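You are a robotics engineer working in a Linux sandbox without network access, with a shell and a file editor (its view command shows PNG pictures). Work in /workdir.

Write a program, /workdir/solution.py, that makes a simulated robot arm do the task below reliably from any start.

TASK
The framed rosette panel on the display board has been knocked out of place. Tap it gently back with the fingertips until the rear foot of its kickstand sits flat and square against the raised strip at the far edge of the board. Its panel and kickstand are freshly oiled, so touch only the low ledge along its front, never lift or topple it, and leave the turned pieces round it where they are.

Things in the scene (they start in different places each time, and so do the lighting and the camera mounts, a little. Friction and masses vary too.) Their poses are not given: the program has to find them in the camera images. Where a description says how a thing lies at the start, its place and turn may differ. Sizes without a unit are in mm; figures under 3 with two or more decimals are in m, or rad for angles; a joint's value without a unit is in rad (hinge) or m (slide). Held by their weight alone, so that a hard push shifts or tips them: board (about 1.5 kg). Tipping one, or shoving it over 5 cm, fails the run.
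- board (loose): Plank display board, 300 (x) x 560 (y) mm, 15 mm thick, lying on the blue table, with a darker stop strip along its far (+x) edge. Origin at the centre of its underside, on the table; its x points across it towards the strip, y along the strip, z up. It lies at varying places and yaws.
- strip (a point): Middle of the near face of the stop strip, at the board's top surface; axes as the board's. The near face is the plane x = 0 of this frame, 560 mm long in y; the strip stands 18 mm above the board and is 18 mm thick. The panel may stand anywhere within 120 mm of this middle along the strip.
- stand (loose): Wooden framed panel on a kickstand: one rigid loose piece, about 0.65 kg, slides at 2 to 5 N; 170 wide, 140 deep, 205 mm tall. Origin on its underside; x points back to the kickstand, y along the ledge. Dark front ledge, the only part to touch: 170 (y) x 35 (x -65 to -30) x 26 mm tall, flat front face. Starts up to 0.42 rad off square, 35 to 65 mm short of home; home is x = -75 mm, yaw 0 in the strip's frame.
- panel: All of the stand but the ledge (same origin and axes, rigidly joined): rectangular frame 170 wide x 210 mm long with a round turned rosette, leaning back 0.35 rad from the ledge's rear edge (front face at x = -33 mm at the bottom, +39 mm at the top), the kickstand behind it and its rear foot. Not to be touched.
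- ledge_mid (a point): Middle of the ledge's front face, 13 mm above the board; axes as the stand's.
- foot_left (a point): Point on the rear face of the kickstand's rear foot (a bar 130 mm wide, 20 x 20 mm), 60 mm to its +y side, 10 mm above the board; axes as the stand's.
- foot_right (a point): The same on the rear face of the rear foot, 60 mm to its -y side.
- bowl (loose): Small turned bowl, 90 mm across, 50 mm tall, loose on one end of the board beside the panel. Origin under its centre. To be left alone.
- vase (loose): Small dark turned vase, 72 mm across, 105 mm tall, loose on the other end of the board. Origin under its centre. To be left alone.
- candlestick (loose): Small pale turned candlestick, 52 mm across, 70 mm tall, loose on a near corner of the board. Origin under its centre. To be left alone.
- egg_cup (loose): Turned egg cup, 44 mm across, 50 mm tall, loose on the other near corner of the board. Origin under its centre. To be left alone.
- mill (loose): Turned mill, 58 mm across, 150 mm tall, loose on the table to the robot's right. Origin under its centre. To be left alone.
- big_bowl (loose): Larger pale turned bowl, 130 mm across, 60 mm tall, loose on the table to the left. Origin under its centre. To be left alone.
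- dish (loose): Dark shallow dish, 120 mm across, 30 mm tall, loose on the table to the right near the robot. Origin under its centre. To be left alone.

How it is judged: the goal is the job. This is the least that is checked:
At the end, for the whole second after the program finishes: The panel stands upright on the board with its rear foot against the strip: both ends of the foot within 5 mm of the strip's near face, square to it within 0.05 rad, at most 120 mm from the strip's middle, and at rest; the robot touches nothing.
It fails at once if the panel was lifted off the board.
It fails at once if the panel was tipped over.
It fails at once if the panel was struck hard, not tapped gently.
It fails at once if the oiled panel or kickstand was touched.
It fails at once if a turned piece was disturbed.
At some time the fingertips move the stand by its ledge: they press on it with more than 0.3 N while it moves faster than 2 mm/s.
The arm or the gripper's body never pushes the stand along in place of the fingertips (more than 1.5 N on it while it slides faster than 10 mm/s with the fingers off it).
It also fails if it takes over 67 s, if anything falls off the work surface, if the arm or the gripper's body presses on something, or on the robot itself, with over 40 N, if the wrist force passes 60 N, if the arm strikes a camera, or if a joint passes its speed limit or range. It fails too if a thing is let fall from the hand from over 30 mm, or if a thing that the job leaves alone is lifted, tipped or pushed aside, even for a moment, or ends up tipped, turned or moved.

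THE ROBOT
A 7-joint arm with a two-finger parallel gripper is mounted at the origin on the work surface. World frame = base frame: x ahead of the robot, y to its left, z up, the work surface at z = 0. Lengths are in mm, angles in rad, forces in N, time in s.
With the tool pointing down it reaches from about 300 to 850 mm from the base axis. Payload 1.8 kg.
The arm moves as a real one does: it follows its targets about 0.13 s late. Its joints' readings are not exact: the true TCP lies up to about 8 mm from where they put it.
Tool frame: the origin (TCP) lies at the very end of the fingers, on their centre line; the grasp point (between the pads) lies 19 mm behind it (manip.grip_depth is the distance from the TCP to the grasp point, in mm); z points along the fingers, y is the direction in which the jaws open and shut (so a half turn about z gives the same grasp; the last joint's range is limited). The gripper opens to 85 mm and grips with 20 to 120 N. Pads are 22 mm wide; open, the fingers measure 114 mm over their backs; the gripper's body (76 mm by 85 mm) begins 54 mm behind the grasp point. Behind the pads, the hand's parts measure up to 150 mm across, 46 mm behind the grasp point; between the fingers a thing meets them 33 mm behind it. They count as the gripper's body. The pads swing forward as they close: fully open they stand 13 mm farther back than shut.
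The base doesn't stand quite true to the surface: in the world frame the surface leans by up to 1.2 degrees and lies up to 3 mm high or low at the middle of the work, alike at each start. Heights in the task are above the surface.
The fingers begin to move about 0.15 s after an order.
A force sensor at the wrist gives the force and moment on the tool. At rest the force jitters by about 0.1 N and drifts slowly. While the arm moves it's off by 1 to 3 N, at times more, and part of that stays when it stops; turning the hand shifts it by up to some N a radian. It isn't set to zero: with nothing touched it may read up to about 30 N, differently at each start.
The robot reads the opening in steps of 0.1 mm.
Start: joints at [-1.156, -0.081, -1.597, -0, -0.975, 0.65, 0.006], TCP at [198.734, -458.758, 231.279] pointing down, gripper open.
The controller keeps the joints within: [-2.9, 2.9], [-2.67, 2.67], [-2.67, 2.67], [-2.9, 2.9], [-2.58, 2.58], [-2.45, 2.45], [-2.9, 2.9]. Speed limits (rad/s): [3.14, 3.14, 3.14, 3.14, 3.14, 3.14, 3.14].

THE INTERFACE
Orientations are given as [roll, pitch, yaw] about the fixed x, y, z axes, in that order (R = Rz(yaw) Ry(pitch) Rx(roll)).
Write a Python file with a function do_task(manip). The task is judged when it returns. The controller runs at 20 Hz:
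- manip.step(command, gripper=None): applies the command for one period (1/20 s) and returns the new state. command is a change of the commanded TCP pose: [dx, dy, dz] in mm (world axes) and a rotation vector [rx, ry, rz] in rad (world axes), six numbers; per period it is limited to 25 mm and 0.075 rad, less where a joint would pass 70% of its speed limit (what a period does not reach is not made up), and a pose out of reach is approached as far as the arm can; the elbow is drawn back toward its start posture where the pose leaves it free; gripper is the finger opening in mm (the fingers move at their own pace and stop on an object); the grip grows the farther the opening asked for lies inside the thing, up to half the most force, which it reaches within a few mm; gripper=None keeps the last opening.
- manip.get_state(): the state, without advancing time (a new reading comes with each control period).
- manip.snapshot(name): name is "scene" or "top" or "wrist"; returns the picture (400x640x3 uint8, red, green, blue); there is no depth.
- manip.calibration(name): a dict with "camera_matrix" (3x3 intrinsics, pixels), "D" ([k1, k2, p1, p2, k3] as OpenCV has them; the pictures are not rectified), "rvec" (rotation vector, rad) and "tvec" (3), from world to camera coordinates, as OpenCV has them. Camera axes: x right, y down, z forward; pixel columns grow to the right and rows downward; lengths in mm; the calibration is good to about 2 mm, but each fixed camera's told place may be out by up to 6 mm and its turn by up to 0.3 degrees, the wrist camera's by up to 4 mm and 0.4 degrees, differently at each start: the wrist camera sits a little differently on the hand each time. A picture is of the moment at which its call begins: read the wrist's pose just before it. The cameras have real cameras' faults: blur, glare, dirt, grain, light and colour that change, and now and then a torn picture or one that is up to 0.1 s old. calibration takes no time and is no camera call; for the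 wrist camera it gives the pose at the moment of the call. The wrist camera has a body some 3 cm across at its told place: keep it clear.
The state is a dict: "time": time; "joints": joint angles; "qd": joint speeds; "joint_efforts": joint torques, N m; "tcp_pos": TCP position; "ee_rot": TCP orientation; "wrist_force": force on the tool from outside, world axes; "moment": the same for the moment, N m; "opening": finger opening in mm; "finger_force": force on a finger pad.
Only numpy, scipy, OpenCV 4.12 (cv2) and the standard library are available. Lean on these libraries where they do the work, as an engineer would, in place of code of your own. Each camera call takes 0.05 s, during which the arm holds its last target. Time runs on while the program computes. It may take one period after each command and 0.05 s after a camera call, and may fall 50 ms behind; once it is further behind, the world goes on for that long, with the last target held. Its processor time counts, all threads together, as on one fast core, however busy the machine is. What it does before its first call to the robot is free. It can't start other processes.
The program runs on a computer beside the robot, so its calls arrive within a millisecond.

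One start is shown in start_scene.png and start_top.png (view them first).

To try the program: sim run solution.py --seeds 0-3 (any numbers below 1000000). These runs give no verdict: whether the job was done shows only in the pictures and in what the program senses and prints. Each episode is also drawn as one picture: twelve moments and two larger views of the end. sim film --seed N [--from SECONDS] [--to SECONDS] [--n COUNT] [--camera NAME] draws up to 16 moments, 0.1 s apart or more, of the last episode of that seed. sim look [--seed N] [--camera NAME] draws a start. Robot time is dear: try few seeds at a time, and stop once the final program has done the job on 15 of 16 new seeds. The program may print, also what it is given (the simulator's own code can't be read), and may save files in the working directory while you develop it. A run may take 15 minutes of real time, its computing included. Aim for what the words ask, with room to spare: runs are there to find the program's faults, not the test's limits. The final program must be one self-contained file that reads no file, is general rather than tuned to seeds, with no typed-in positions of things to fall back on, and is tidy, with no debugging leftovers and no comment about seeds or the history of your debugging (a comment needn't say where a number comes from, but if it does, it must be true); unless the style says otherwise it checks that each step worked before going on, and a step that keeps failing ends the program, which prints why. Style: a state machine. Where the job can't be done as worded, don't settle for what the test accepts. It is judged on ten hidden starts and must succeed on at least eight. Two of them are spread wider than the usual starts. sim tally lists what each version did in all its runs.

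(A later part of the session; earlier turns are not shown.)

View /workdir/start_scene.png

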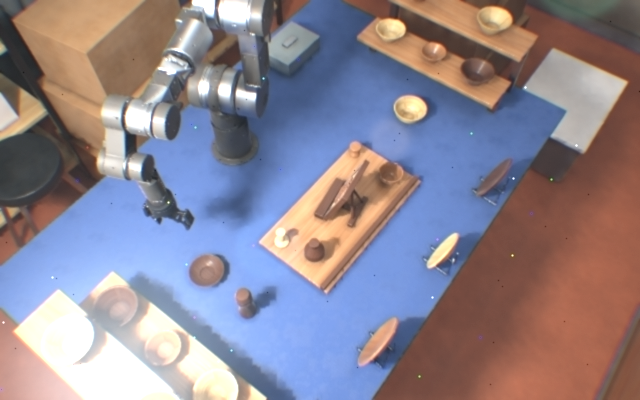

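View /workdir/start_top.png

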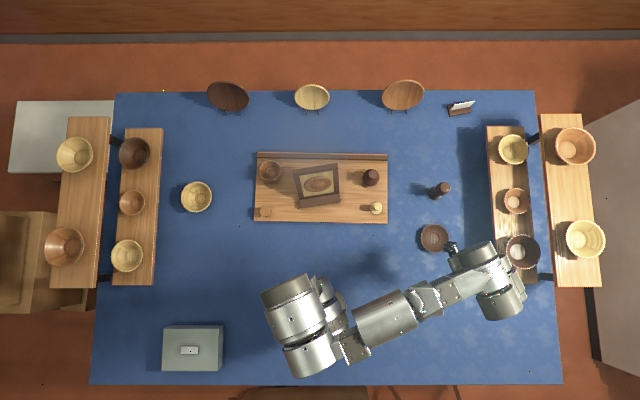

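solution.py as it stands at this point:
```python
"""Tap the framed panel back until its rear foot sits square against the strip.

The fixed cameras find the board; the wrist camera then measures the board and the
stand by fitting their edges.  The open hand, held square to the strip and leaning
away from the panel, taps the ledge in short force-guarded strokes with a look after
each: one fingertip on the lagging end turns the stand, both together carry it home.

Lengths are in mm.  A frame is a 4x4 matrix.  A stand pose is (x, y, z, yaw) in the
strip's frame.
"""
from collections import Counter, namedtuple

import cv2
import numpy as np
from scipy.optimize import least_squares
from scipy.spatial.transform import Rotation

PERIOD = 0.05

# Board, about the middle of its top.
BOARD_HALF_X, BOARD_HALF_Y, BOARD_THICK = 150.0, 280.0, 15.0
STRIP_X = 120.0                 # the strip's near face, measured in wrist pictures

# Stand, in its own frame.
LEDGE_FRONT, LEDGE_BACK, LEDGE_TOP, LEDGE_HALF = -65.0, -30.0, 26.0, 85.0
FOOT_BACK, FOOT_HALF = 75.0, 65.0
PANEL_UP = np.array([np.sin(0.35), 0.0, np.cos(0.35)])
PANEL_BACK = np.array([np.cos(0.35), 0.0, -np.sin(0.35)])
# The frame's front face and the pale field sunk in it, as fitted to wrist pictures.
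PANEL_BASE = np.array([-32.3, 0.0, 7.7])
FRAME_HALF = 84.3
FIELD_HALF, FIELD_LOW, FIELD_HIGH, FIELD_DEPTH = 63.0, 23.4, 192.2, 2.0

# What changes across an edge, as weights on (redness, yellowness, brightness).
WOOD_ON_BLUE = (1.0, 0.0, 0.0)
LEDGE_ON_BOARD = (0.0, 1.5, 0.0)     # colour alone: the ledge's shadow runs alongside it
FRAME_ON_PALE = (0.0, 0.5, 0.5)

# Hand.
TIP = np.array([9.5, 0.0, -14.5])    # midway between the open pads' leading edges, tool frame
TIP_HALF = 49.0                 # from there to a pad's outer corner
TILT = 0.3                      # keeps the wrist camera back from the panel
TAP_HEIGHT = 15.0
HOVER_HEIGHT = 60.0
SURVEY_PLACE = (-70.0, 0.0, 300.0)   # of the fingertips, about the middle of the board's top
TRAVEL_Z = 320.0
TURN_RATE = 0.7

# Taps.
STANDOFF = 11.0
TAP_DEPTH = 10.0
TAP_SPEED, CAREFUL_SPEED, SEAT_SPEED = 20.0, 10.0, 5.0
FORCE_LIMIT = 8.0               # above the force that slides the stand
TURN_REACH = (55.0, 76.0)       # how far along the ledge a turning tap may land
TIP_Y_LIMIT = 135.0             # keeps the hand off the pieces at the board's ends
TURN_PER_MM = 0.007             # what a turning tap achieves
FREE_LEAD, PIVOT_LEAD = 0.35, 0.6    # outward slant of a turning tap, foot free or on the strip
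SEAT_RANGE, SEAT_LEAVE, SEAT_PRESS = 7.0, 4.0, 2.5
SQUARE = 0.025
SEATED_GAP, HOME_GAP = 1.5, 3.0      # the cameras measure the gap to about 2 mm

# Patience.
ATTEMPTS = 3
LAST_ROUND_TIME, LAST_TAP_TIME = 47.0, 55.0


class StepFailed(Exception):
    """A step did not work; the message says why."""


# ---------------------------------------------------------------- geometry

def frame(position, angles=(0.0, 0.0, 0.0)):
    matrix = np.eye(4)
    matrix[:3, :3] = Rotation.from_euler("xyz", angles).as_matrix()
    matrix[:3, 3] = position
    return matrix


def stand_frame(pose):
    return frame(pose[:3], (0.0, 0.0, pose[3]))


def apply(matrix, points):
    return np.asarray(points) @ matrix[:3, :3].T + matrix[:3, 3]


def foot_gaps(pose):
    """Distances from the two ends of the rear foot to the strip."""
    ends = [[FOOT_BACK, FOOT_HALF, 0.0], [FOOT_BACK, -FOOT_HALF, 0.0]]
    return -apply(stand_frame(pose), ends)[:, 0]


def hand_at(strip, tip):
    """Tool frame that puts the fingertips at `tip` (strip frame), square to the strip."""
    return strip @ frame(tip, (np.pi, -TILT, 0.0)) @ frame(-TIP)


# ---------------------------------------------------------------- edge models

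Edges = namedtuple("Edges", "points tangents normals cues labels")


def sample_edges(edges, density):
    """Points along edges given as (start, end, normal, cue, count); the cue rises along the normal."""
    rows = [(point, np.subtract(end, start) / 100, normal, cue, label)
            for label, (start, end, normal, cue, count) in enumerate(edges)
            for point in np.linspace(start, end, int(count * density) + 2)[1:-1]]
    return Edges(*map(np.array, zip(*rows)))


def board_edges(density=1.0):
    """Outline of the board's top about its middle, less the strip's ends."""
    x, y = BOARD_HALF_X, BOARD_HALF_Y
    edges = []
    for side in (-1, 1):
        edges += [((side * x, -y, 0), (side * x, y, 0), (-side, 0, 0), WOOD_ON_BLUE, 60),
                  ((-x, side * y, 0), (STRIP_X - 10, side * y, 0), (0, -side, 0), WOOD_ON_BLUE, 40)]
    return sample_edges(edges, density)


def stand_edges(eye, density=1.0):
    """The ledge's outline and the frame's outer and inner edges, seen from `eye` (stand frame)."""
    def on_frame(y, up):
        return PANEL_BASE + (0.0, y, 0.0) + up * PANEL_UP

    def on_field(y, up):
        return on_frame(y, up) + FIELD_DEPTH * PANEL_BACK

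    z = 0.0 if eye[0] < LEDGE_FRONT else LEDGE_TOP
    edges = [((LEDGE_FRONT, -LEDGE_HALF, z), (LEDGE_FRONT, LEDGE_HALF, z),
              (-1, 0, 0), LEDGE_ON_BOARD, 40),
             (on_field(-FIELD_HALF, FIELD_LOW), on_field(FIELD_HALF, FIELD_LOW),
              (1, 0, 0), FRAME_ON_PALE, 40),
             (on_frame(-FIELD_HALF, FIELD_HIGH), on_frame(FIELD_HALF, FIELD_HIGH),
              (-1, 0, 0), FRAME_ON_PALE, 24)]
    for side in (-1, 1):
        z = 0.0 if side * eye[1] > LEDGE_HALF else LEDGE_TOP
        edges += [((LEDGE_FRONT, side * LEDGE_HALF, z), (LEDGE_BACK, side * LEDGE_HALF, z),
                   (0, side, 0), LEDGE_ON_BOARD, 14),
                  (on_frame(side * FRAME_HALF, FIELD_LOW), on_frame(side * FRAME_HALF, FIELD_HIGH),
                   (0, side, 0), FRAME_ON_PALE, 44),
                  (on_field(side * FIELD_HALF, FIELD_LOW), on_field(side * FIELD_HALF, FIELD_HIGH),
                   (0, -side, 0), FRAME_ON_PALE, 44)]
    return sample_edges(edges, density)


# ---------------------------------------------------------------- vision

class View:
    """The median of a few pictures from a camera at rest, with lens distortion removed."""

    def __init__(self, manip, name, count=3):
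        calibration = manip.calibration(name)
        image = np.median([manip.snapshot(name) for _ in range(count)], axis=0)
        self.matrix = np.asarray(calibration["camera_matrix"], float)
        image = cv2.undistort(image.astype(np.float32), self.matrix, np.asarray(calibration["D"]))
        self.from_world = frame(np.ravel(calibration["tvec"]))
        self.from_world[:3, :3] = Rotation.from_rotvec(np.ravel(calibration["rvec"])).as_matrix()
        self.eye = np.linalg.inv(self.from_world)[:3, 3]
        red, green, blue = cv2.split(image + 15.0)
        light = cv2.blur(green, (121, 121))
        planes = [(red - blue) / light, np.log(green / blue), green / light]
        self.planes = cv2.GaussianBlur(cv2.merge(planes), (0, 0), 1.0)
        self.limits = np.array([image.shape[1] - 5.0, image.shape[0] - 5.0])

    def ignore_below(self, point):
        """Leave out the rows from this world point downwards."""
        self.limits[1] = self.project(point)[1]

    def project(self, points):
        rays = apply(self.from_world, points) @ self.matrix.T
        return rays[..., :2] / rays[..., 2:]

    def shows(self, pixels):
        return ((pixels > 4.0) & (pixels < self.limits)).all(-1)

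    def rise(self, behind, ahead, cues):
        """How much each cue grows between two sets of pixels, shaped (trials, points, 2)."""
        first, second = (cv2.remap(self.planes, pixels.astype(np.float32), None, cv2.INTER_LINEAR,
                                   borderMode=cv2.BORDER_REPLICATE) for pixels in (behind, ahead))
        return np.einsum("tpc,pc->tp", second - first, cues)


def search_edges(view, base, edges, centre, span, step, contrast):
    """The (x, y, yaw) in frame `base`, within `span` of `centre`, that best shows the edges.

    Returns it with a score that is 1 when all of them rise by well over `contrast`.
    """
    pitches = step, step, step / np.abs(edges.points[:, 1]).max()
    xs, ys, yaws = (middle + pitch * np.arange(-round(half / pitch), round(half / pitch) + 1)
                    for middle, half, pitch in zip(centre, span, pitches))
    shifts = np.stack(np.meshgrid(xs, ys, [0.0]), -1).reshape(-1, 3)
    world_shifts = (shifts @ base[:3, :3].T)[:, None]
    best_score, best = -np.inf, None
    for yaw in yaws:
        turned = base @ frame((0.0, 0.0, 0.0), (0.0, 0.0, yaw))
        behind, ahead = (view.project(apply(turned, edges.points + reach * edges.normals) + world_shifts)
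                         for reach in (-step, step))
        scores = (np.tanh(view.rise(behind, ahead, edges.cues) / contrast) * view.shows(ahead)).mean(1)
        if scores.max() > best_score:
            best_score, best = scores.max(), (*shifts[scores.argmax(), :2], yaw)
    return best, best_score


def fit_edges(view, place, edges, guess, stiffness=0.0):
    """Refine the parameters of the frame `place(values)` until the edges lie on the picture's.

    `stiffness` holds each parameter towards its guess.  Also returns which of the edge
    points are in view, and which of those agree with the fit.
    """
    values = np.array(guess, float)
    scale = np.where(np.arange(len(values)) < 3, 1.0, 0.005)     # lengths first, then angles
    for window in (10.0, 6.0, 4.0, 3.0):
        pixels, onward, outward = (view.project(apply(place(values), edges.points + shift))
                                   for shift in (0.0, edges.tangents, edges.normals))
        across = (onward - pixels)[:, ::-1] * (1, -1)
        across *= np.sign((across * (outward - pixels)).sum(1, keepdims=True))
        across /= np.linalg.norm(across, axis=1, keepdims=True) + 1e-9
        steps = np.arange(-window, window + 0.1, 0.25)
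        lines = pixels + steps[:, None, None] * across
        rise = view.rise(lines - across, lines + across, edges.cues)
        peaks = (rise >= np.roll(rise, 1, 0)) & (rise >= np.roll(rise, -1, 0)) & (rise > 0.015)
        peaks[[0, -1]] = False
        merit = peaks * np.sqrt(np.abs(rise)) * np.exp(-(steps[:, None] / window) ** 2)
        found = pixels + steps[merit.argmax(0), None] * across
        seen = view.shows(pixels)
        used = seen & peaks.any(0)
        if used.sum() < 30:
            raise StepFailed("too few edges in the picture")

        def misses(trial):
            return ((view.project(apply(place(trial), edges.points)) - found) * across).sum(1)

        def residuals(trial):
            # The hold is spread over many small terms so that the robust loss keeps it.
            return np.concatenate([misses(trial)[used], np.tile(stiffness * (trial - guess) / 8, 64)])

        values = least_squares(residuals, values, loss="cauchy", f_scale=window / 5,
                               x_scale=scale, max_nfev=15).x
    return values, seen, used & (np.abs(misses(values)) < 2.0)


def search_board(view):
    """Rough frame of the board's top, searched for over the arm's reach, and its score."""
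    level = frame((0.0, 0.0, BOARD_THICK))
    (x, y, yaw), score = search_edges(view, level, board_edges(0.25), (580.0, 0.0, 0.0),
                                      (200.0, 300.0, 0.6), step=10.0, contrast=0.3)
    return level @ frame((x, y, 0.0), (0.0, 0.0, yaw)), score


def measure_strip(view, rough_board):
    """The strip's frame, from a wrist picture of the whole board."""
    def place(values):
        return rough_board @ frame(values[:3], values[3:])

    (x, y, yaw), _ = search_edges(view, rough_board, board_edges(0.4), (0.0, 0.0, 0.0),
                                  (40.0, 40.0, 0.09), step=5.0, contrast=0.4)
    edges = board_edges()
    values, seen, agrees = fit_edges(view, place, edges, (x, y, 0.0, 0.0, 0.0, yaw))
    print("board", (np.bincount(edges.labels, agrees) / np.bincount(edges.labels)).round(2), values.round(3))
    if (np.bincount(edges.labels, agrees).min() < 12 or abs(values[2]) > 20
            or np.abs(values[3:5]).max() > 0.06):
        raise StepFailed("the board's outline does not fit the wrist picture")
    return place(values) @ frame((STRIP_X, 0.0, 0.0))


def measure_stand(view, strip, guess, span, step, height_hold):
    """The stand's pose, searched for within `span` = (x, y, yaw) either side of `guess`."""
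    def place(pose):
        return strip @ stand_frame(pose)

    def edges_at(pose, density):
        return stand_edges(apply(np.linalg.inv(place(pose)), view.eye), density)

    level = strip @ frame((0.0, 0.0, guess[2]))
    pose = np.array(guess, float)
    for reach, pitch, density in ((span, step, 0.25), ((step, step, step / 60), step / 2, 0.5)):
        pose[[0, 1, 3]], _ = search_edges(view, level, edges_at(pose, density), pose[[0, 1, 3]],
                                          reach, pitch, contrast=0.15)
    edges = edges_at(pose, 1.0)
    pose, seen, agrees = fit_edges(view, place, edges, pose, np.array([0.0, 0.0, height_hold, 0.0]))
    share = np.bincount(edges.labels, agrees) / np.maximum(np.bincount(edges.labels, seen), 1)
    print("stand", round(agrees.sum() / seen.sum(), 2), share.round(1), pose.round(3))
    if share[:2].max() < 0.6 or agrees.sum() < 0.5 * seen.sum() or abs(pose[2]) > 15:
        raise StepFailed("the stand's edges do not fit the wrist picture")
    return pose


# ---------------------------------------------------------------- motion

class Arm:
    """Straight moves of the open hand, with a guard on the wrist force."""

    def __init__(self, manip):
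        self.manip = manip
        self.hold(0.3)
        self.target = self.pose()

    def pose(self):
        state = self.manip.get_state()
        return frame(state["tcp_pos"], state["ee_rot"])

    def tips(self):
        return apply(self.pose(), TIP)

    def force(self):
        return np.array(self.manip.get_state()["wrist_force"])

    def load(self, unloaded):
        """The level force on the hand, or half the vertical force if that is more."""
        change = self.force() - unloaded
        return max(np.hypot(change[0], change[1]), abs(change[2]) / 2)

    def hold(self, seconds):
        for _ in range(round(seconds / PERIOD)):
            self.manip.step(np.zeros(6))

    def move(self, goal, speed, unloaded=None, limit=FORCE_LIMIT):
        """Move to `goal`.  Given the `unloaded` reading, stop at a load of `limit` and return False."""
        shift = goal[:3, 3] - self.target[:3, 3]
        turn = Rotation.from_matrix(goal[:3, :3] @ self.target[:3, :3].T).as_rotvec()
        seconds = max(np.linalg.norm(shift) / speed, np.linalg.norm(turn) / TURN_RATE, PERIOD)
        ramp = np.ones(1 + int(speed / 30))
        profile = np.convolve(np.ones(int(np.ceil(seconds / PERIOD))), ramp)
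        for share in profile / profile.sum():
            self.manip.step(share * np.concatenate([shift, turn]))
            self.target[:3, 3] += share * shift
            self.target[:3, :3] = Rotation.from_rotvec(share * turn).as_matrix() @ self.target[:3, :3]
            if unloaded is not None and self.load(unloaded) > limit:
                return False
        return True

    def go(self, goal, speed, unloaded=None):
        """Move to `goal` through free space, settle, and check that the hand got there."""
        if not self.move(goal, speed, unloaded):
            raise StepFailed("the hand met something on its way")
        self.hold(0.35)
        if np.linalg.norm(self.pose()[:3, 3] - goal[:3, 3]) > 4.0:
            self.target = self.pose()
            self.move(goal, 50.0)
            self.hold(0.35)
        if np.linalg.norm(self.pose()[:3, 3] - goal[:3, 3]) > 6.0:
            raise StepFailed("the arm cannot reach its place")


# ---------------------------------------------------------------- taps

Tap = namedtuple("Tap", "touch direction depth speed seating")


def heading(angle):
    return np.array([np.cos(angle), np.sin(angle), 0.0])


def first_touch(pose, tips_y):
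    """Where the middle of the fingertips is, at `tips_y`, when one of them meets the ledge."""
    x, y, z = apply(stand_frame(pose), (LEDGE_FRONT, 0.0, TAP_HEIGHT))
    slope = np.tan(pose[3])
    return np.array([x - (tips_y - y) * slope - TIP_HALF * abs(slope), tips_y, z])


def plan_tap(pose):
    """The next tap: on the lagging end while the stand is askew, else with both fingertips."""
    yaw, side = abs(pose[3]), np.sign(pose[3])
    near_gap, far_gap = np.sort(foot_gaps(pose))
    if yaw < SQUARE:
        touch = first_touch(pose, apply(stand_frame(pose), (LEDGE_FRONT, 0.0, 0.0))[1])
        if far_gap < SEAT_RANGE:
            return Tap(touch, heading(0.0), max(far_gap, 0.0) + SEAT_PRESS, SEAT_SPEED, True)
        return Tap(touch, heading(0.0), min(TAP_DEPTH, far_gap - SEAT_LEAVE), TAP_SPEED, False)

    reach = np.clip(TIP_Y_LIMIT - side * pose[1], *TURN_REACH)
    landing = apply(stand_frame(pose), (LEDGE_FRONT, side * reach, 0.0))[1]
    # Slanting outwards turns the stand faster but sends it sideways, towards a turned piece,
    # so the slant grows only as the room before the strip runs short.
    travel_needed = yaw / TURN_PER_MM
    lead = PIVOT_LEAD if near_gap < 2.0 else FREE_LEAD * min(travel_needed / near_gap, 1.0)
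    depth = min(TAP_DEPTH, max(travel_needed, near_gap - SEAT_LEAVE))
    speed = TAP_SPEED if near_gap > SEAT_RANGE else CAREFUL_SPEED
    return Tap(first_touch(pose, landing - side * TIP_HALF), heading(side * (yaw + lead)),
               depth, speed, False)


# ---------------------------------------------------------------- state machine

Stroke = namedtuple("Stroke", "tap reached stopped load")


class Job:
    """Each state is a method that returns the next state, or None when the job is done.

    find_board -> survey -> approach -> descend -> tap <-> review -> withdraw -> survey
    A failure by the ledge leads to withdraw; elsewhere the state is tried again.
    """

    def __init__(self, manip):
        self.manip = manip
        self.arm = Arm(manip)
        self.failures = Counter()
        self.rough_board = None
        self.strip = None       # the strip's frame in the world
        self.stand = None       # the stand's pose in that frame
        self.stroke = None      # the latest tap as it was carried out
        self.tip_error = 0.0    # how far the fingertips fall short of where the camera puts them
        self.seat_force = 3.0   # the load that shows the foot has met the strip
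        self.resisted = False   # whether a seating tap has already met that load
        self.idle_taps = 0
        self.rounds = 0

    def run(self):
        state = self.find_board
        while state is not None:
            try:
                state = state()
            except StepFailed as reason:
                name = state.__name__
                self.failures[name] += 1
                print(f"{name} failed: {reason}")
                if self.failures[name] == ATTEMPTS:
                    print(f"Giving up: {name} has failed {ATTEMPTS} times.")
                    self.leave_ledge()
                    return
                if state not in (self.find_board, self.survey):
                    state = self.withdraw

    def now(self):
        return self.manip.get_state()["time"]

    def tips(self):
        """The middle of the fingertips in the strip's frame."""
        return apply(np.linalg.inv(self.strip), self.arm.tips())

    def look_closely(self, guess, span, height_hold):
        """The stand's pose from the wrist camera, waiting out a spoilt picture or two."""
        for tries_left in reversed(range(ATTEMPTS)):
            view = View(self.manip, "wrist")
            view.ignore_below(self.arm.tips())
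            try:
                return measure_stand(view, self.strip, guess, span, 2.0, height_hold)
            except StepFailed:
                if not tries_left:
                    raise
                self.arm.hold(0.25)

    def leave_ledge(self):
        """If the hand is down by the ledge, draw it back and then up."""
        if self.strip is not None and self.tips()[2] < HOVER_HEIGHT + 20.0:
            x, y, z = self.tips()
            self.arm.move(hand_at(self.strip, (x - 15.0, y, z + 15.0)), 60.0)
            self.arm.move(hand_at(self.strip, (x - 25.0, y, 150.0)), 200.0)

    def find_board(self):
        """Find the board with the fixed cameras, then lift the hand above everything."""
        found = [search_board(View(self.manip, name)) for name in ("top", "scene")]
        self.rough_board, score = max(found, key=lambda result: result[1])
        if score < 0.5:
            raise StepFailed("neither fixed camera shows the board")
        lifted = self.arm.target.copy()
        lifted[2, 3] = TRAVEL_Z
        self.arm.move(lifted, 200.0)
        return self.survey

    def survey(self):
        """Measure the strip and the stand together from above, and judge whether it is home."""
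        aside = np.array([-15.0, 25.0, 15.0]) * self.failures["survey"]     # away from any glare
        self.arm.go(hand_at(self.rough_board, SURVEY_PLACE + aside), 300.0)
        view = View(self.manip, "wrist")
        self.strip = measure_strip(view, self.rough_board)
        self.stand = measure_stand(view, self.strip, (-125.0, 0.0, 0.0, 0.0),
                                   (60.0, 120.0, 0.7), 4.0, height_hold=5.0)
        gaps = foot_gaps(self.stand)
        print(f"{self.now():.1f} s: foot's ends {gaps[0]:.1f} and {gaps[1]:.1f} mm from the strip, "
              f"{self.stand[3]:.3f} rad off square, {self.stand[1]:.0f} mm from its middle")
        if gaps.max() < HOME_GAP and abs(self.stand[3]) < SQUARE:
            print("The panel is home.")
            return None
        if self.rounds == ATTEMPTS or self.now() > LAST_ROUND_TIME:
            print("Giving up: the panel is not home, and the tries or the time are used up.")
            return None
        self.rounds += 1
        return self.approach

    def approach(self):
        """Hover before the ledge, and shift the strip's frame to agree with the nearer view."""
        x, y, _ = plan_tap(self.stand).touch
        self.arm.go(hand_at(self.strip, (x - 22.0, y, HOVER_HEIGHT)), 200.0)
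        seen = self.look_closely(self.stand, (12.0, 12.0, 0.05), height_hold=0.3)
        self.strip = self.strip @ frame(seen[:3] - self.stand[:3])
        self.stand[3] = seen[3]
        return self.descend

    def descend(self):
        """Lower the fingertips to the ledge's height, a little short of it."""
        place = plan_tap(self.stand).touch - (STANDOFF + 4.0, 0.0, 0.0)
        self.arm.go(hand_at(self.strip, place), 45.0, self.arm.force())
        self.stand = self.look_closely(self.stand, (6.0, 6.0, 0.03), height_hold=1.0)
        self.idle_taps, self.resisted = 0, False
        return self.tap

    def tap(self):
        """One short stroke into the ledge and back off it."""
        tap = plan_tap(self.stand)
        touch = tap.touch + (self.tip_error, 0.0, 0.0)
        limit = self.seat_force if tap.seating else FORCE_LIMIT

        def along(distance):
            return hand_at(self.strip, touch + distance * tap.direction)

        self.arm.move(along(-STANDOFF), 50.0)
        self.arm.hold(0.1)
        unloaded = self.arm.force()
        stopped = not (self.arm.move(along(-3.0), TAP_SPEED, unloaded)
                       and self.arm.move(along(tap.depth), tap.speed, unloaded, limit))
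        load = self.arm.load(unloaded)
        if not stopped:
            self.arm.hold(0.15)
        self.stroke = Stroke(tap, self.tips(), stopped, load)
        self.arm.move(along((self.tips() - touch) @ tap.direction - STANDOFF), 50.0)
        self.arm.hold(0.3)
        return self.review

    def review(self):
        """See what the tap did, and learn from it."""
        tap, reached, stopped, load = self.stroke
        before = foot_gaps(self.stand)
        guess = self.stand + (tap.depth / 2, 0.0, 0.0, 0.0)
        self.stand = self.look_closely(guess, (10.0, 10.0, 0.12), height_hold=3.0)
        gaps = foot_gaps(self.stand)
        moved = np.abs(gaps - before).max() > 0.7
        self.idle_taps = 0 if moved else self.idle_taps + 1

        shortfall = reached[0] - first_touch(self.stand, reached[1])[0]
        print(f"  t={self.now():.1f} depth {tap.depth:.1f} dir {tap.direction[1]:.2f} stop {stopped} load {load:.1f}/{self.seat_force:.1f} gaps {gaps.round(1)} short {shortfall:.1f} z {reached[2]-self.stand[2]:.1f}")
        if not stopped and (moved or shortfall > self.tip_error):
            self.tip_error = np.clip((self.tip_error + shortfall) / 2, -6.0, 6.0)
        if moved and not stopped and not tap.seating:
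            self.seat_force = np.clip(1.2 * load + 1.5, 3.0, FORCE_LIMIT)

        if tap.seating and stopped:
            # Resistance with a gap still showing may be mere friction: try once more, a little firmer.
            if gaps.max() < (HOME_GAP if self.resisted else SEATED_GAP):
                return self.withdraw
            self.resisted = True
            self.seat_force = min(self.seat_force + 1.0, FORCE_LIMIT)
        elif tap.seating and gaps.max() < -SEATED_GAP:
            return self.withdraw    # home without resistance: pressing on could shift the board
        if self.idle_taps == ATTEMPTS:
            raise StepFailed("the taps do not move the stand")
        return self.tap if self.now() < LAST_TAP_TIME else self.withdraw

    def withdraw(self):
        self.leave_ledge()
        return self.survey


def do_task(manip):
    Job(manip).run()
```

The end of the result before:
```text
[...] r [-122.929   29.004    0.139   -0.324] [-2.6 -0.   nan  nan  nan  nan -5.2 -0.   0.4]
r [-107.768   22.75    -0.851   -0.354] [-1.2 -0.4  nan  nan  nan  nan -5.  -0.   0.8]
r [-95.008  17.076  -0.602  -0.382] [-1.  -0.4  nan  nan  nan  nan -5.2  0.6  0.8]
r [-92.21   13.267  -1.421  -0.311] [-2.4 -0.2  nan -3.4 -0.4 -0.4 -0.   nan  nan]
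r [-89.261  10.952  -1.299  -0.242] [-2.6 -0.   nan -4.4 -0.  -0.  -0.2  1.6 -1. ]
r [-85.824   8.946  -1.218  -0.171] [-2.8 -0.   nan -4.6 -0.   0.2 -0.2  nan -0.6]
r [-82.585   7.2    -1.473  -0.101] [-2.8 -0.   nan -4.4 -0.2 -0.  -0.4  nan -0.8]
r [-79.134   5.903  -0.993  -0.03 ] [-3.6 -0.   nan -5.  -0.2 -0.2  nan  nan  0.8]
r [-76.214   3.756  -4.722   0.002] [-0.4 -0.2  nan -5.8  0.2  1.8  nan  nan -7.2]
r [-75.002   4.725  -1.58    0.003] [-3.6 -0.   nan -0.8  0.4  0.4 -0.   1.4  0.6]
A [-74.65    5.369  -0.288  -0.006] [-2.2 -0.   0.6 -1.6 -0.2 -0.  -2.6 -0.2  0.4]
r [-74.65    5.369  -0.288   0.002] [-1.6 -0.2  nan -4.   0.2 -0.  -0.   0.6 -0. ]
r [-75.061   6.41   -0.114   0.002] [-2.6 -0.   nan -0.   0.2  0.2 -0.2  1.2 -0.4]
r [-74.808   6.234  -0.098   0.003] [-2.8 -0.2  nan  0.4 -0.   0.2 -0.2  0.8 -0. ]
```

```bash
cd /workdir; python3 - <<'E'
import re
s=open('solution.py').read()
s=re.sub(r'\n +print\("(board|stand)".*','',s)
s=re.sub(r'\n +print\(f"  t=.*','',s)
s=s.replace("(10.0, 10.0, 0.12), height_hold=3.0","(10.0, 10.0, 0.12), height_hold=10.0").replace("(6.0, 6.0, 0.03), height_hold=1.0","(6.0, 6.0, 0.03), height_hold=2.0")
s=s.replace("# ---------------------------------------------------------------- edge models","\0").replace("@ frame(-TIP)\n\n\n\0","@ frame(-TIP)\n\n\n# ---------------------------------------------------------------- edge models")
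s=s.replace('''    """The stand's pose, searched for within `span` = (x, y, yaw) either side of `guess`."""''','''    """The stand's pose, searched for within `span` = (x, y, yaw) either side of `guess`.

    `height_hold` is how firmly the guessed height is kept.
    """''')
s=s.replace('''    lead = PIVOT_LEAD if near_gap < 2.0 else''','''    lead = PIVOT_LEAD if near_gap < HOME_GAP else''')
open('solution.py','w').write(s)
E
cat solution.py; awk 'length>110' solution.py; python3 -c "
import pickle,cv2,numpy as np
_,sh=pickle.load(open('data/r_-63_65_-17.pkl','rb'))
cv2.imwrite('m.png',np.hstack([sh[6][4],sh[-1][4],cv2.absdiff(sh[6][4],sh[-1][4])*2])[...,::-1])"
```

View /workdir/m.png

```text
"""Tap the framed panel back until its rear foot sits square against the strip.

The fixed cameras find the board; the wrist camera then measures the board and the
stand by fitting their edges.  The open hand, held square to the strip and leaning
away from the panel, taps the ledge in short force-guarded strokes with a look after
each: one fingertip on the lagging end turns the stand, both together carry it home.

Lengths are in mm.  A frame is a 4x4 matrix.  A stand pose is (x, y, z, yaw) in the
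strip's frame.
"""
from collections import Counter, namedtuple

import cv2
import numpy as np
from scipy.optimize import least_squares
from scipy.spatial.transform import Rotation

PERIOD = 0.05

# Board, about the middle of its top.
BOARD_HALF_X, BOARD_HALF_Y, BOARD_THICK = 150.0, 280.0, 15.0
STRIP_X = 120.0                 # the strip's near face, measured in wrist pictures

# Stand, in its own frame.
LEDGE_FRONT, LEDGE_BACK, LEDGE_TOP, LEDGE_HALF = -65.0, -30.0, 26.0, 85.0
FOOT_BACK, FOOT_HALF = 75.0, 65.0
PANEL_UP = np.array([np.sin(0.35), 0.0, np.cos(0.35)])
PANEL_BACK = np.array([np.cos(0.35), 0.0, -np.sin(0.35)])
# The frame's front face and the pale field sunk in it, as fitted to wrist pictures.
PANEL_BASE = np.array([-32.3, 0.0, 7.7])
FRAME_HALF = 84.3
FIELD_HALF, FIELD_LOW, FIELD_HIGH, FIELD_DEPTH = 63.0, 23.4, 192.2, 2.0

# What changes across an edge, as weights on (redness, yellowness, brightness).
WOOD_ON_BLUE = (1.0, 0.0, 0.0)
LEDGE_ON_BOARD = (0.0, 1.5, 0.0)     # colour alone: the ledge's shadow runs alongside it
FRAME_ON_PALE = (0.0, 0.5, 0.5)

# Hand.
TIP = np.array([9.5, 0.0, -14.5])    # midway between the open pads' leading edges, tool frame
TIP_HALF = 49.0                 # from there to a pad's outer corner
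TILT = 0.3                      # keeps the wrist camera back from the panel
TAP_HEIGHT = 15.0
HOVER_HEIGHT = 60.0
SURVEY_PLACE = (-70.0, 0.0, 300.0)   # of the fingertips, about the middle of the board's top
TRAVEL_Z = 320.0
TURN_RATE = 0.7

# Taps.
STANDOFF = 11.0
TAP_DEPTH = 10.0
TAP_SPEED, CAREFUL_SPEED, SEAT_SPEED = 20.0, 10.0, 5.0
FORCE_LIMIT = 8.0               # above the force that slides the stand
TURN_REACH = (55.0, 76.0)       # how far along the ledge a turning tap may land
TIP_Y_LIMIT = 135.0             # keeps the hand off the pieces at the board's ends
TURN_PER_MM = 0.007             # what a turning tap achieves
FREE_LEAD, PIVOT_LEAD = 0.35, 0.6    # outward slant of a turning tap, foot free or on the strip
SEAT_RANGE, SEAT_LEAVE, SEAT_PRESS = 7.0, 4.0, 2.5
SQUARE = 0.025
SEATED_GAP, HOME_GAP = 1.5, 3.0      # the cameras measure the gap to about 2 mm

# Patience.
ATTEMPTS = 3
LAST_ROUND_TIME, LAST_TAP_TIME = 47.0, 55.0


class StepFailed(Exception):
    """A step did not work; the message says why."""


# ---------------------------------------------------------------- geometry

def frame(position, angles=(0.0, 0.0, 0.0)):
    matrix = np.eye(4)
    matrix[:3, :3] = Rotation.from_euler("xyz", angles).as_matrix()
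    matrix[:3, 3] = position
    return matrix


def stand_frame(pose):
    return frame(pose[:3], (0.0, 0.0, pose[3]))


def apply(matrix, points):
    return np.asarray(points) @ matrix[:3, :3].T + matrix[:3, 3]


def foot_gaps(pose):
    """Distances from the two ends of the rear foot to the strip."""
    ends = [[FOOT_BACK, FOOT_HALF, 0.0], [FOOT_BACK, -FOOT_HALF, 0.0]]
    return -apply(stand_frame(pose), ends)[:, 0]


def hand_at(strip, tip):
    """Tool frame that puts the fingertips at `tip` (strip frame), square to the strip."""
    return strip @ frame(tip, (np.pi, -TILT, 0.0)) @ frame(-TIP)


# ---------------------------------------------------------------- edge models

Edges = namedtuple("Edges", "points tangents normals cues labels")


def sample_edges(edges, density):
    """Points along edges given as (start, end, normal, cue, count); the cue rises along the normal."""
    rows = [(point, np.subtract(end, start) / 100, normal, cue, label)
            for label, (start, end, normal, cue, count) in enumerate(edges)
            for point in np.linspace(start, end, int(count * density) + 2)[1:-1]]
    return Edges(*map(np.array, zip(*rows)))


def board_edges(density=1.0):
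    """Outline of the board's top about its middle, less the strip's ends."""
    x, y = BOARD_HALF_X, BOARD_HALF_Y
    edges = []
    for side in (-1, 1):
        edges += [((side * x, -y, 0), (side * x, y, 0), (-side, 0, 0), WOOD_ON_BLUE, 60),
                  ((-x, side * y, 0), (STRIP_X - 10, side * y, 0), (0, -side, 0), WOOD_ON_BLUE, 40)]
    return sample_edges(edges, density)


def stand_edges(eye, density=1.0):
    """The ledge's outline and the frame's outer and inner edges, seen from `eye` (stand frame)."""
    def on_frame(y, up):
        return PANEL_BASE + (0.0, y, 0.0) + up * PANEL_UP

    def on_field(y, up):
        return on_frame(y, up) + FIELD_DEPTH * PANEL_BACK

    z = 0.0 if eye[0] < LEDGE_FRONT else LEDGE_TOP
    edges = [((LEDGE_FRONT, -LEDGE_HALF, z), (LEDGE_FRONT, LEDGE_HALF, z),
              (-1, 0, 0), LEDGE_ON_BOARD, 40),
             (on_field(-FIELD_HALF, FIELD_LOW), on_field(FIELD_HALF, FIELD_LOW),
              (1, 0, 0), FRAME_ON_PALE, 40),
             (on_frame(-FIELD_HALF, FIELD_HIGH), on_frame(FIELD_HALF, FIELD_HIGH),
              (-1, 0, 0), FRAME_ON_PALE, 24)]
    for side in (-1, 1):
        z = 0.0 if side * eye[1] > LEDGE_HALF else LEDGE_TOP
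        edges += [((LEDGE_FRONT, side * LEDGE_HALF, z), (LEDGE_BACK, side * LEDGE_HALF, z),
                   (0, side, 0), LEDGE_ON_BOARD, 14),
                  (on_frame(side * FRAME_HALF, FIELD_LOW), on_frame(side * FRAME_HALF, FIELD_HIGH),
                   (0, side, 0), FRAME_ON_PALE, 44),
                  (on_field(side * FIELD_HALF, FIELD_LOW), on_field(side * FIELD_HALF, FIELD_HIGH),
                   (0, -side, 0), FRAME_ON_PALE, 44)]
    return sample_edges(edges, density)


# ---------------------------------------------------------------- vision

class View:
    """The median of a few pictures from a camera at rest, with lens distortion removed."""

    def __init__(self, manip, name, count=3):
        calibration = manip.calibration(name)
        image = np.median([manip.snapshot(name) for _ in range(count)], axis=0)
        self.matrix = np.asarray(calibration["camera_matrix"], float)
        image = cv2.undistort(image.astype(np.float32), self.matrix, np.asarray(calibration["D"]))
        self.from_world = frame(np.ravel(calibration["tvec"]))
        self.from_world[:3, :3] = Rotation.from_rotvec(np.ravel(calibration["rvec"])).as_matrix()
        self.eye = np.linalg.inv(self.from_world)[:3, 3]
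        red, green, blue = cv2.split(image + 15.0)
        light = cv2.blur(green, (121, 121))
        planes = [(red - blue) / light, np.log(green / blue), green / light]
        self.planes = cv2.GaussianBlur(cv2.merge(planes), (0, 0), 1.0)
        self.limits = np.array([image.shape[1] - 5.0, image.shape[0] - 5.0])

    def ignore_below(self, point):
        """Leave out the rows from this world point downwards."""
        self.limits[1] = self.project(point)[1]

    def project(self, points):
        rays = apply(self.from_world, points) @ self.matrix.T
        return rays[..., :2] / rays[..., 2:]

    def shows(self, pixels):
        return ((pixels > 4.0) & (pixels < self.limits)).all(-1)

    def rise(self, behind, ahead, cues):
        """How much each cue grows between two sets of pixels, shaped (trials, points, 2)."""
        first, second = (cv2.remap(self.planes, pixels.astype(np.float32), None, cv2.INTER_LINEAR,
                                   borderMode=cv2.BORDER_REPLICATE) for pixels in (behind, ahead))
        return np.einsum("tpc,pc->tp", second - first, cues)


def search_edges(view, base, edges, centre, span, step, contrast):
    """The (x, y, yaw) in frame `base`, within `span` of `centre`, that best shows the edges.

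    Returns it with a score that is 1 when all of them rise by well over `contrast`.
    """
    pitches = step, step, step / np.abs(edges.points[:, 1]).max()
    xs, ys, yaws = (middle + pitch * np.arange(-round(half / pitch), round(half / pitch) + 1)
                    for middle, half, pitch in zip(centre, span, pitches))
    shifts = np.stack(np.meshgrid(xs, ys, [0.0]), -1).reshape(-1, 3)
    world_shifts = (shifts @ base[:3, :3].T)[:, None]
    best_score, best = -np.inf, None
    for yaw in yaws:
        turned = base @ frame((0.0, 0.0, 0.0), (0.0, 0.0, yaw))
        behind, ahead = (view.project(apply(turned, edges.points + reach * edges.normals) + world_shifts)
                         for reach in (-step, step))
        scores = (np.tanh(view.rise(behind, ahead, edges.cues) / contrast) * view.shows(ahead)).mean(1)
        if scores.max() > best_score:
            best_score, best = scores.max(), (*shifts[scores.argmax(), :2], yaw)
    return best, best_score


def fit_edges(view, place, edges, guess, stiffness=0.0):
    """Refine the parameters of the frame `place(values)` until the edges lie on the picture's.

    `stiffness` holds each parameter towards its guess.  Also returns which of the edge
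    points are in view, and which of those agree with the fit.
    """
    values = np.array(guess, float)
    scale = np.where(np.arange(len(values)) < 3, 1.0, 0.005)     # lengths first, then angles
    for window in (10.0, 6.0, 4.0, 3.0):
        pixels, onward, outward = (view.project(apply(place(values), edges.points + shift))
                                   for shift in (0.0, edges.tangents, edges.normals))
        across = (onward - pixels)[:, ::-1] * (1, -1)
        across *= np.sign((across * (outward - pixels)).sum(1, keepdims=True))
        across /= np.linalg.norm(across, axis=1, keepdims=True) + 1e-9
        steps = np.arange(-window, window + 0.1, 0.25)
        lines = pixels + steps[:, None, None] * across
        rise = view.rise(lines - across, lines + across, edges.cues)
        peaks = (rise >= np.roll(rise, 1, 0)) & (rise >= np.roll(rise, -1, 0)) & (rise > 0.015)
        peaks[[0, -1]] = False
        merit = peaks * np.sqrt(np.abs(rise)) * np.exp(-(steps[:, None] / window) ** 2)
        found = pixels + steps[merit.argmax(0), None] * across
        seen = view.shows(pixels)
        used = seen & peaks.any(0)
        if used.sum() < 30:
            raise StepFailed("too few edges in the picture")

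        def misses(trial):
            return ((view.project(apply(place(trial), edges.points)) - found) * across).sum(1)

        def residuals(trial):
            # The hold is spread over many small terms so that the robust loss keeps it.
            return np.concatenate([misses(trial)[used], np.tile(stiffness * (trial - guess) / 8, 64)])

        values = least_squares(residuals, values, loss="cauchy", f_scale=window / 5,
                               x_scale=scale, max_nfev=15).x
    return values, seen, used & (np.abs(misses(values)) < 2.0)


def search_board(view):
    """Rough frame of the board's top, searched for over the arm's reach, and its score."""
    level = frame((0.0, 0.0, BOARD_THICK))
    (x, y, yaw), score = search_edges(view, level, board_edges(0.25), (580.0, 0.0, 0.0),
                                      (200.0, 300.0, 0.6), step=10.0, contrast=0.3)
    return level @ frame((x, y, 0.0), (0.0, 0.0, yaw)), score


def measure_strip(view, rough_board):
    """The strip's frame, from a wrist picture of the whole board."""
    def place(values):
        return rough_board @ frame(values[:3], values[3:])

    (x, y, yaw), _ = search_edges(view, rough_board, board_edges(0.4), (0.0, 0.0, 0.0),
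                                  (40.0, 40.0, 0.09), step=5.0, contrast=0.4)
    edges = board_edges()
    values, seen, agrees = fit_edges(view, place, edges, (x, y, 0.0, 0.0, 0.0, yaw))
    if (np.bincount(edges.labels, agrees).min() < 12 or abs(values[2]) > 20
            or np.abs(values[3:5]).max() > 0.06):
        raise StepFailed("the board's outline does not fit the wrist picture")
    return place(values) @ frame((STRIP_X, 0.0, 0.0))


def measure_stand(view, strip, guess, span, step, height_hold):
    """The stand's pose, searched for within `span` = (x, y, yaw) either side of `guess`.

    `height_hold` is how firmly the guessed height is kept.
    """
    def place(pose):
        return strip @ stand_frame(pose)

    def edges_at(pose, density):
        return stand_edges(apply(np.linalg.inv(place(pose)), view.eye), density)

    level = strip @ frame((0.0, 0.0, guess[2]))
    pose = np.array(guess, float)
    for reach, pitch, density in ((span, step, 0.25), ((step, step, step / 60), step / 2, 0.5)):
        pose[[0, 1, 3]], _ = search_edges(view, level, edges_at(pose, density), pose[[0, 1, 3]],
                                          reach, pitch, contrast=0.15)
    edges = edges_at(pose, 1.0)
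    pose, seen, agrees = fit_edges(view, place, edges, pose, np.array([0.0, 0.0, height_hold, 0.0]))
    share = np.bincount(edges.labels, agrees) / np.maximum(np.bincount(edges.labels, seen), 1)
    if share[:2].max() < 0.6 or agrees.sum() < 0.5 * seen.sum() or abs(pose[2]) > 15:
        raise StepFailed("the stand's edges do not fit the wrist picture")
    return pose


# ---------------------------------------------------------------- motion

class Arm:
    """Straight moves of the open hand, with a guard on the wrist force."""

    def __init__(self, manip):
        self.manip = manip
        self.hold(0.3)
        self.target = self.pose()

    def pose(self):
        state = self.manip.get_state()
        return frame(state["tcp_pos"], state["ee_rot"])

    def tips(self):
        return apply(self.pose(), TIP)

    def force(self):
        return np.array(self.manip.get_state()["wrist_force"])

    def load(self, unloaded):
        """The level force on the hand, or half the vertical force if that is more."""
        change = self.force() - unloaded
        return max(np.hypot(change[0], change[1]), abs(change[2]) / 2)

    def hold(self, seconds):
        for _ in range(round(seconds / PERIOD)):
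            self.manip.step(np.zeros(6))

    def move(self, goal, speed, unloaded=None, limit=FORCE_LIMIT):
        """Move to `goal`.  Given the `unloaded` reading, stop at a load of `limit` and return False."""
        shift = goal[:3, 3] - self.target[:3, 3]
        turn = Rotation.from_matrix(goal[:3, :3] @ self.target[:3, :3].T).as_rotvec()
        seconds = max(np.linalg.norm(shift) / speed, np.linalg.norm(turn) / TURN_RATE, PERIOD)
        ramp = np.ones(1 + int(speed / 30))
        profile = np.convolve(np.ones(int(np.ceil(seconds / PERIOD))), ramp)
        for share in profile / profile.sum():
            self.manip.step(share * np.concatenate([shift, turn]))
            self.target[:3, 3] += share * shift
            self.target[:3, :3] = Rotation.from_rotvec(share * turn).as_matrix() @ self.target[:3, :3]
            if unloaded is not None and self.load(unloaded) > limit:
                return False
        return True

    def go(self, goal, speed, unloaded=None):
        """Move to `goal` through free space, settle, and check that the hand got there."""
        if not self.move(goal, speed, unloaded):
            raise StepFailed("the hand met something on its way")
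        self.hold(0.35)
        if np.linalg.norm(self.pose()[:3, 3] - goal[:3, 3]) > 4.0:
            self.target = self.pose()
            self.move(goal, 50.0)
            self.hold(0.35)
        if np.linalg.norm(self.pose()[:3, 3] - goal[:3, 3]) > 6.0:
            raise StepFailed("the arm cannot reach its place")


# ---------------------------------------------------------------- taps

Tap = namedtuple("Tap", "touch direction depth speed seating")


def heading(angle):
    return np.array([np.cos(angle), np.sin(angle), 0.0])


def first_touch(pose, tips_y):
    """Where the middle of the fingertips is, at `tips_y`, when one of them meets the ledge."""
    x, y, z = apply(stand_frame(pose), (LEDGE_FRONT, 0.0, TAP_HEIGHT))
    slope = np.tan(pose[3])
    return np.array([x - (tips_y - y) * slope - TIP_HALF * abs(slope), tips_y, z])


def plan_tap(pose):
    """The next tap: on the lagging end while the stand is askew, else with both fingertips."""
    yaw, side = abs(pose[3]), np.sign(pose[3])
    near_gap, far_gap = np.sort(foot_gaps(pose))
    if yaw < SQUARE:
        touch = first_touch(pose, apply(stand_frame(pose), (LEDGE_FRONT, 0.0, 0.0))[1])
        if far_gap < SEAT_RANGE:
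            return Tap(touch, heading(0.0), max(far_gap, 0.0) + SEAT_PRESS, SEAT_SPEED, True)
        return Tap(touch, heading(0.0), min(TAP_DEPTH, far_gap - SEAT_LEAVE), TAP_SPEED, False)

    reach = np.clip(TIP_Y_LIMIT - side * pose[1], *TURN_REACH)
    landing = apply(stand_frame(pose), (LEDGE_FRONT, side * reach, 0.0))[1]
    # Slanting outwards turns the stand faster but sends it sideways, towards a turned piece,
    # so the slant grows only as the room before the strip runs short.
    travel_needed = yaw / TURN_PER_MM
    lead = PIVOT_LEAD if near_gap < HOME_GAP else FREE_LEAD * min(travel_needed / near_gap, 1.0)
    depth = min(TAP_DEPTH, max(travel_needed, near_gap - SEAT_LEAVE))
    speed = TAP_SPEED if near_gap > SEAT_RANGE else CAREFUL_SPEED
    return Tap(first_touch(pose, landing - side * TIP_HALF), heading(side * (yaw + lead)),
               depth, speed, False)


# ---------------------------------------------------------------- state machine

Stroke = namedtuple("Stroke", "tap reached stopped load")


class Job:
    """Each state is a method that returns the next state, or None when the job is done.

    find_board -> survey -> approach -> descend -> tap <-> review -> withdraw -> survey
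    A failure by the ledge leads to withdraw; elsewhere the state is tried again.
    """

    def __init__(self, manip):
        self.manip = manip
        self.arm = Arm(manip)
        self.failures = Counter()
        self.rough_board = None
        self.strip = None       # the strip's frame in the world
        self.stand = None       # the stand's pose in that frame
        self.stroke = None      # the latest tap as it was carried out
        self.tip_error = 0.0    # how far the fingertips fall short of where the camera puts them
        self.seat_force = 3.0   # the load that shows the foot has met the strip
        self.resisted = False   # whether a seating tap has already met that load
        self.idle_taps = 0
        self.rounds = 0

    def run(self):
        state = self.find_board
        while state is not None:
            try:
                state = state()
            except StepFailed as reason:
                name = state.__name__
                self.failures[name] += 1
                print(f"{name} failed: {reason}")
                if self.failures[name] == ATTEMPTS:
                    print(f"Giving up: {name} has failed {ATTEMPTS} times.")
                    self.leave_ledge()
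                    return
                if state not in (self.find_board, self.survey):
                    state = self.withdraw

    def now(self):
        return self.manip.get_state()["time"]

    def tips(self):
        """The middle of the fingertips in the strip's frame."""
        return apply(np.linalg.inv(self.strip), self.arm.tips())

    def look_closely(self, guess, span, height_hold):
        """The stand's pose from the wrist camera, waiting out a spoilt picture or two."""
        for tries_left in reversed(range(ATTEMPTS)):
            view = View(self.manip, "wrist")
            view.ignore_below(self.arm.tips())
            try:
                return measure_stand(view, self.strip, guess, span, 2.0, height_hold)
            except StepFailed:
                if not tries_left:
                    raise
                self.arm.hold(0.25)

    def leave_ledge(self):
        """If the hand is down by the ledge, draw it back and then up."""
        if self.strip is not None and self.tips()[2] < HOVER_HEIGHT + 20.0:
            x, y, z = self.tips()
            self.arm.move(hand_at(self.strip, (x - 15.0, y, z + 15.0)), 60.0)
            self.arm.move(hand_at(self.strip, (x - 25.0, y, 150.0)), 200.0)

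    def find_board(self):
        """Find the board with the fixed cameras, then lift the hand above everything."""
        found = [search_board(View(self.manip, name)) for name in ("top", "scene")]
        self.rough_board, score = max(found, key=lambda result: result[1])
        if score < 0.5:
            raise StepFailed("neither fixed camera shows the board")
        lifted = self.arm.target.copy()
        lifted[2, 3] = TRAVEL_Z
        self.arm.move(lifted, 200.0)
        return self.survey

    def survey(self):
        """Measure the strip and the stand together from above, and judge whether it is home."""
        aside = np.array([-15.0, 25.0, 15.0]) * self.failures["survey"]     # away from any glare
        self.arm.go(hand_at(self.rough_board, SURVEY_PLACE + aside), 300.0)
        view = View(self.manip, "wrist")
        self.strip = measure_strip(view, self.rough_board)
        self.stand = measure_stand(view, self.strip, (-125.0, 0.0, 0.0, 0.0),
                                   (60.0, 120.0, 0.7), 4.0, height_hold=5.0)
        gaps = foot_gaps(self.stand)
        print(f"{self.now():.1f} s: foot's ends {gaps[0]:.1f} and {gaps[1]:.1f} mm from the strip, "
              f"{self.stand[3]:.3f} rad off square, {self.stand[1]:.0f} mm from its middle")
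        if gaps.max() < HOME_GAP and abs(self.stand[3]) < SQUARE:
            print("The panel is home.")
            return None
        if self.rounds == ATTEMPTS or self.now() > LAST_ROUND_TIME:
            print("Giving up: the panel is not home, and the tries or the time are used up.")
            return None
        self.rounds += 1
        return self.approach

    def approach(self):
        """Hover before the ledge, and shift the strip's frame to agree with the nearer view."""
        x, y, _ = plan_tap(self.stand).touch
        self.arm.go(hand_at(self.strip, (x - 22.0, y, HOVER_HEIGHT)), 200.0)
        seen = self.look_closely(self.stand, (12.0, 12.0, 0.05), height_hold=0.3)
        self.strip = self.strip @ frame(seen[:3] - self.stand[:3])
        self.stand[3] = seen[3]
        return self.descend

    def descend(self):
        """Lower the fingertips to the ledge's height, a little short of it."""
        place = plan_tap(self.stand).touch - (STANDOFF + 4.0, 0.0, 0.0)
        self.arm.go(hand_at(self.strip, place), 45.0, self.arm.force())
        self.stand = self.look_closely(self.stand, (6.0, 6.0, 0.03), height_hold=2.0)
        self.idle_taps, self.resisted = 0, False
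        return self.tap

    def tap(self):
        """One short stroke into the ledge and back off it."""
        tap = plan_tap(self.stand)
        touch = tap.touch + (self.tip_error, 0.0, 0.0)
        limit = self.seat_force if tap.seating else FORCE_LIMIT

        def along(distance):
            return hand_at(self.strip, touch + distance * tap.direction)

        self.arm.move(along(-STANDOFF), 50.0)
        self.arm.hold(0.1)
        unloaded = self.arm.force()
        stopped = not (self.arm.move(along(-3.0), TAP_SPEED, unloaded)
                       and self.arm.move(along(tap.depth), tap.speed, unloaded, limit))
        load = self.arm.load(unloaded)
        if not stopped:
            self.arm.hold(0.15)
        self.stroke = Stroke(tap, self.tips(), stopped, load)
        self.arm.move(along((self.tips() - touch) @ tap.direction - STANDOFF), 50.0)
        self.arm.hold(0.3)
        return self.review

    def review(self):
        """See what the tap did, and learn from it."""
        tap, reached, stopped, load = self.stroke
        before = foot_gaps(self.stand)
        guess = self.stand + (tap.depth / 2, 0.0, 0.0, 0.0)
        self.stand = self.look_closely(guess, (10.0, 10.0, 0.12), height_hold=10.0)
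        gaps = foot_gaps(self.stand)
        moved = np.abs(gaps - before).max() > 0.7
        self.idle_taps = 0 if moved else self.idle_taps + 1

        shortfall = reached[0] - first_touch(self.stand, reached[1])[0]
        if not stopped and (moved or shortfall > self.tip_error):
            self.tip_error = np.clip((self.tip_error + shortfall) / 2, -6.0, 6.0)
        if moved and not stopped and not tap.seating:
            self.seat_force = np.clip(1.2 * load + 1.5, 3.0, FORCE_LIMIT)

        if tap.seating and stopped:
            # Resistance with a gap still showing may be mere friction: try once more, a little firmer.
            if gaps.max() < (HOME_GAP if self.resisted else SEATED_GAP):
                return self.withdraw
            self.resisted = True
            self.seat_force = min(self.seat_force + 1.0, FORCE_LIMIT)
        elif tap.seating and gaps.max() < -SEATED_GAP:
            return self.withdraw    # home without resistance: pressing on could shift the board
        if self.idle_taps == ATTEMPTS:
            raise StepFailed("the taps do not move the stand")
        return self.tap if self.now() < LAST_TAP_TIME else self.withdraw

    def withdraw(self):
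        self.leave_ledge()
        return self.survey


def do_task(manip):
    Job(manip).run()
```

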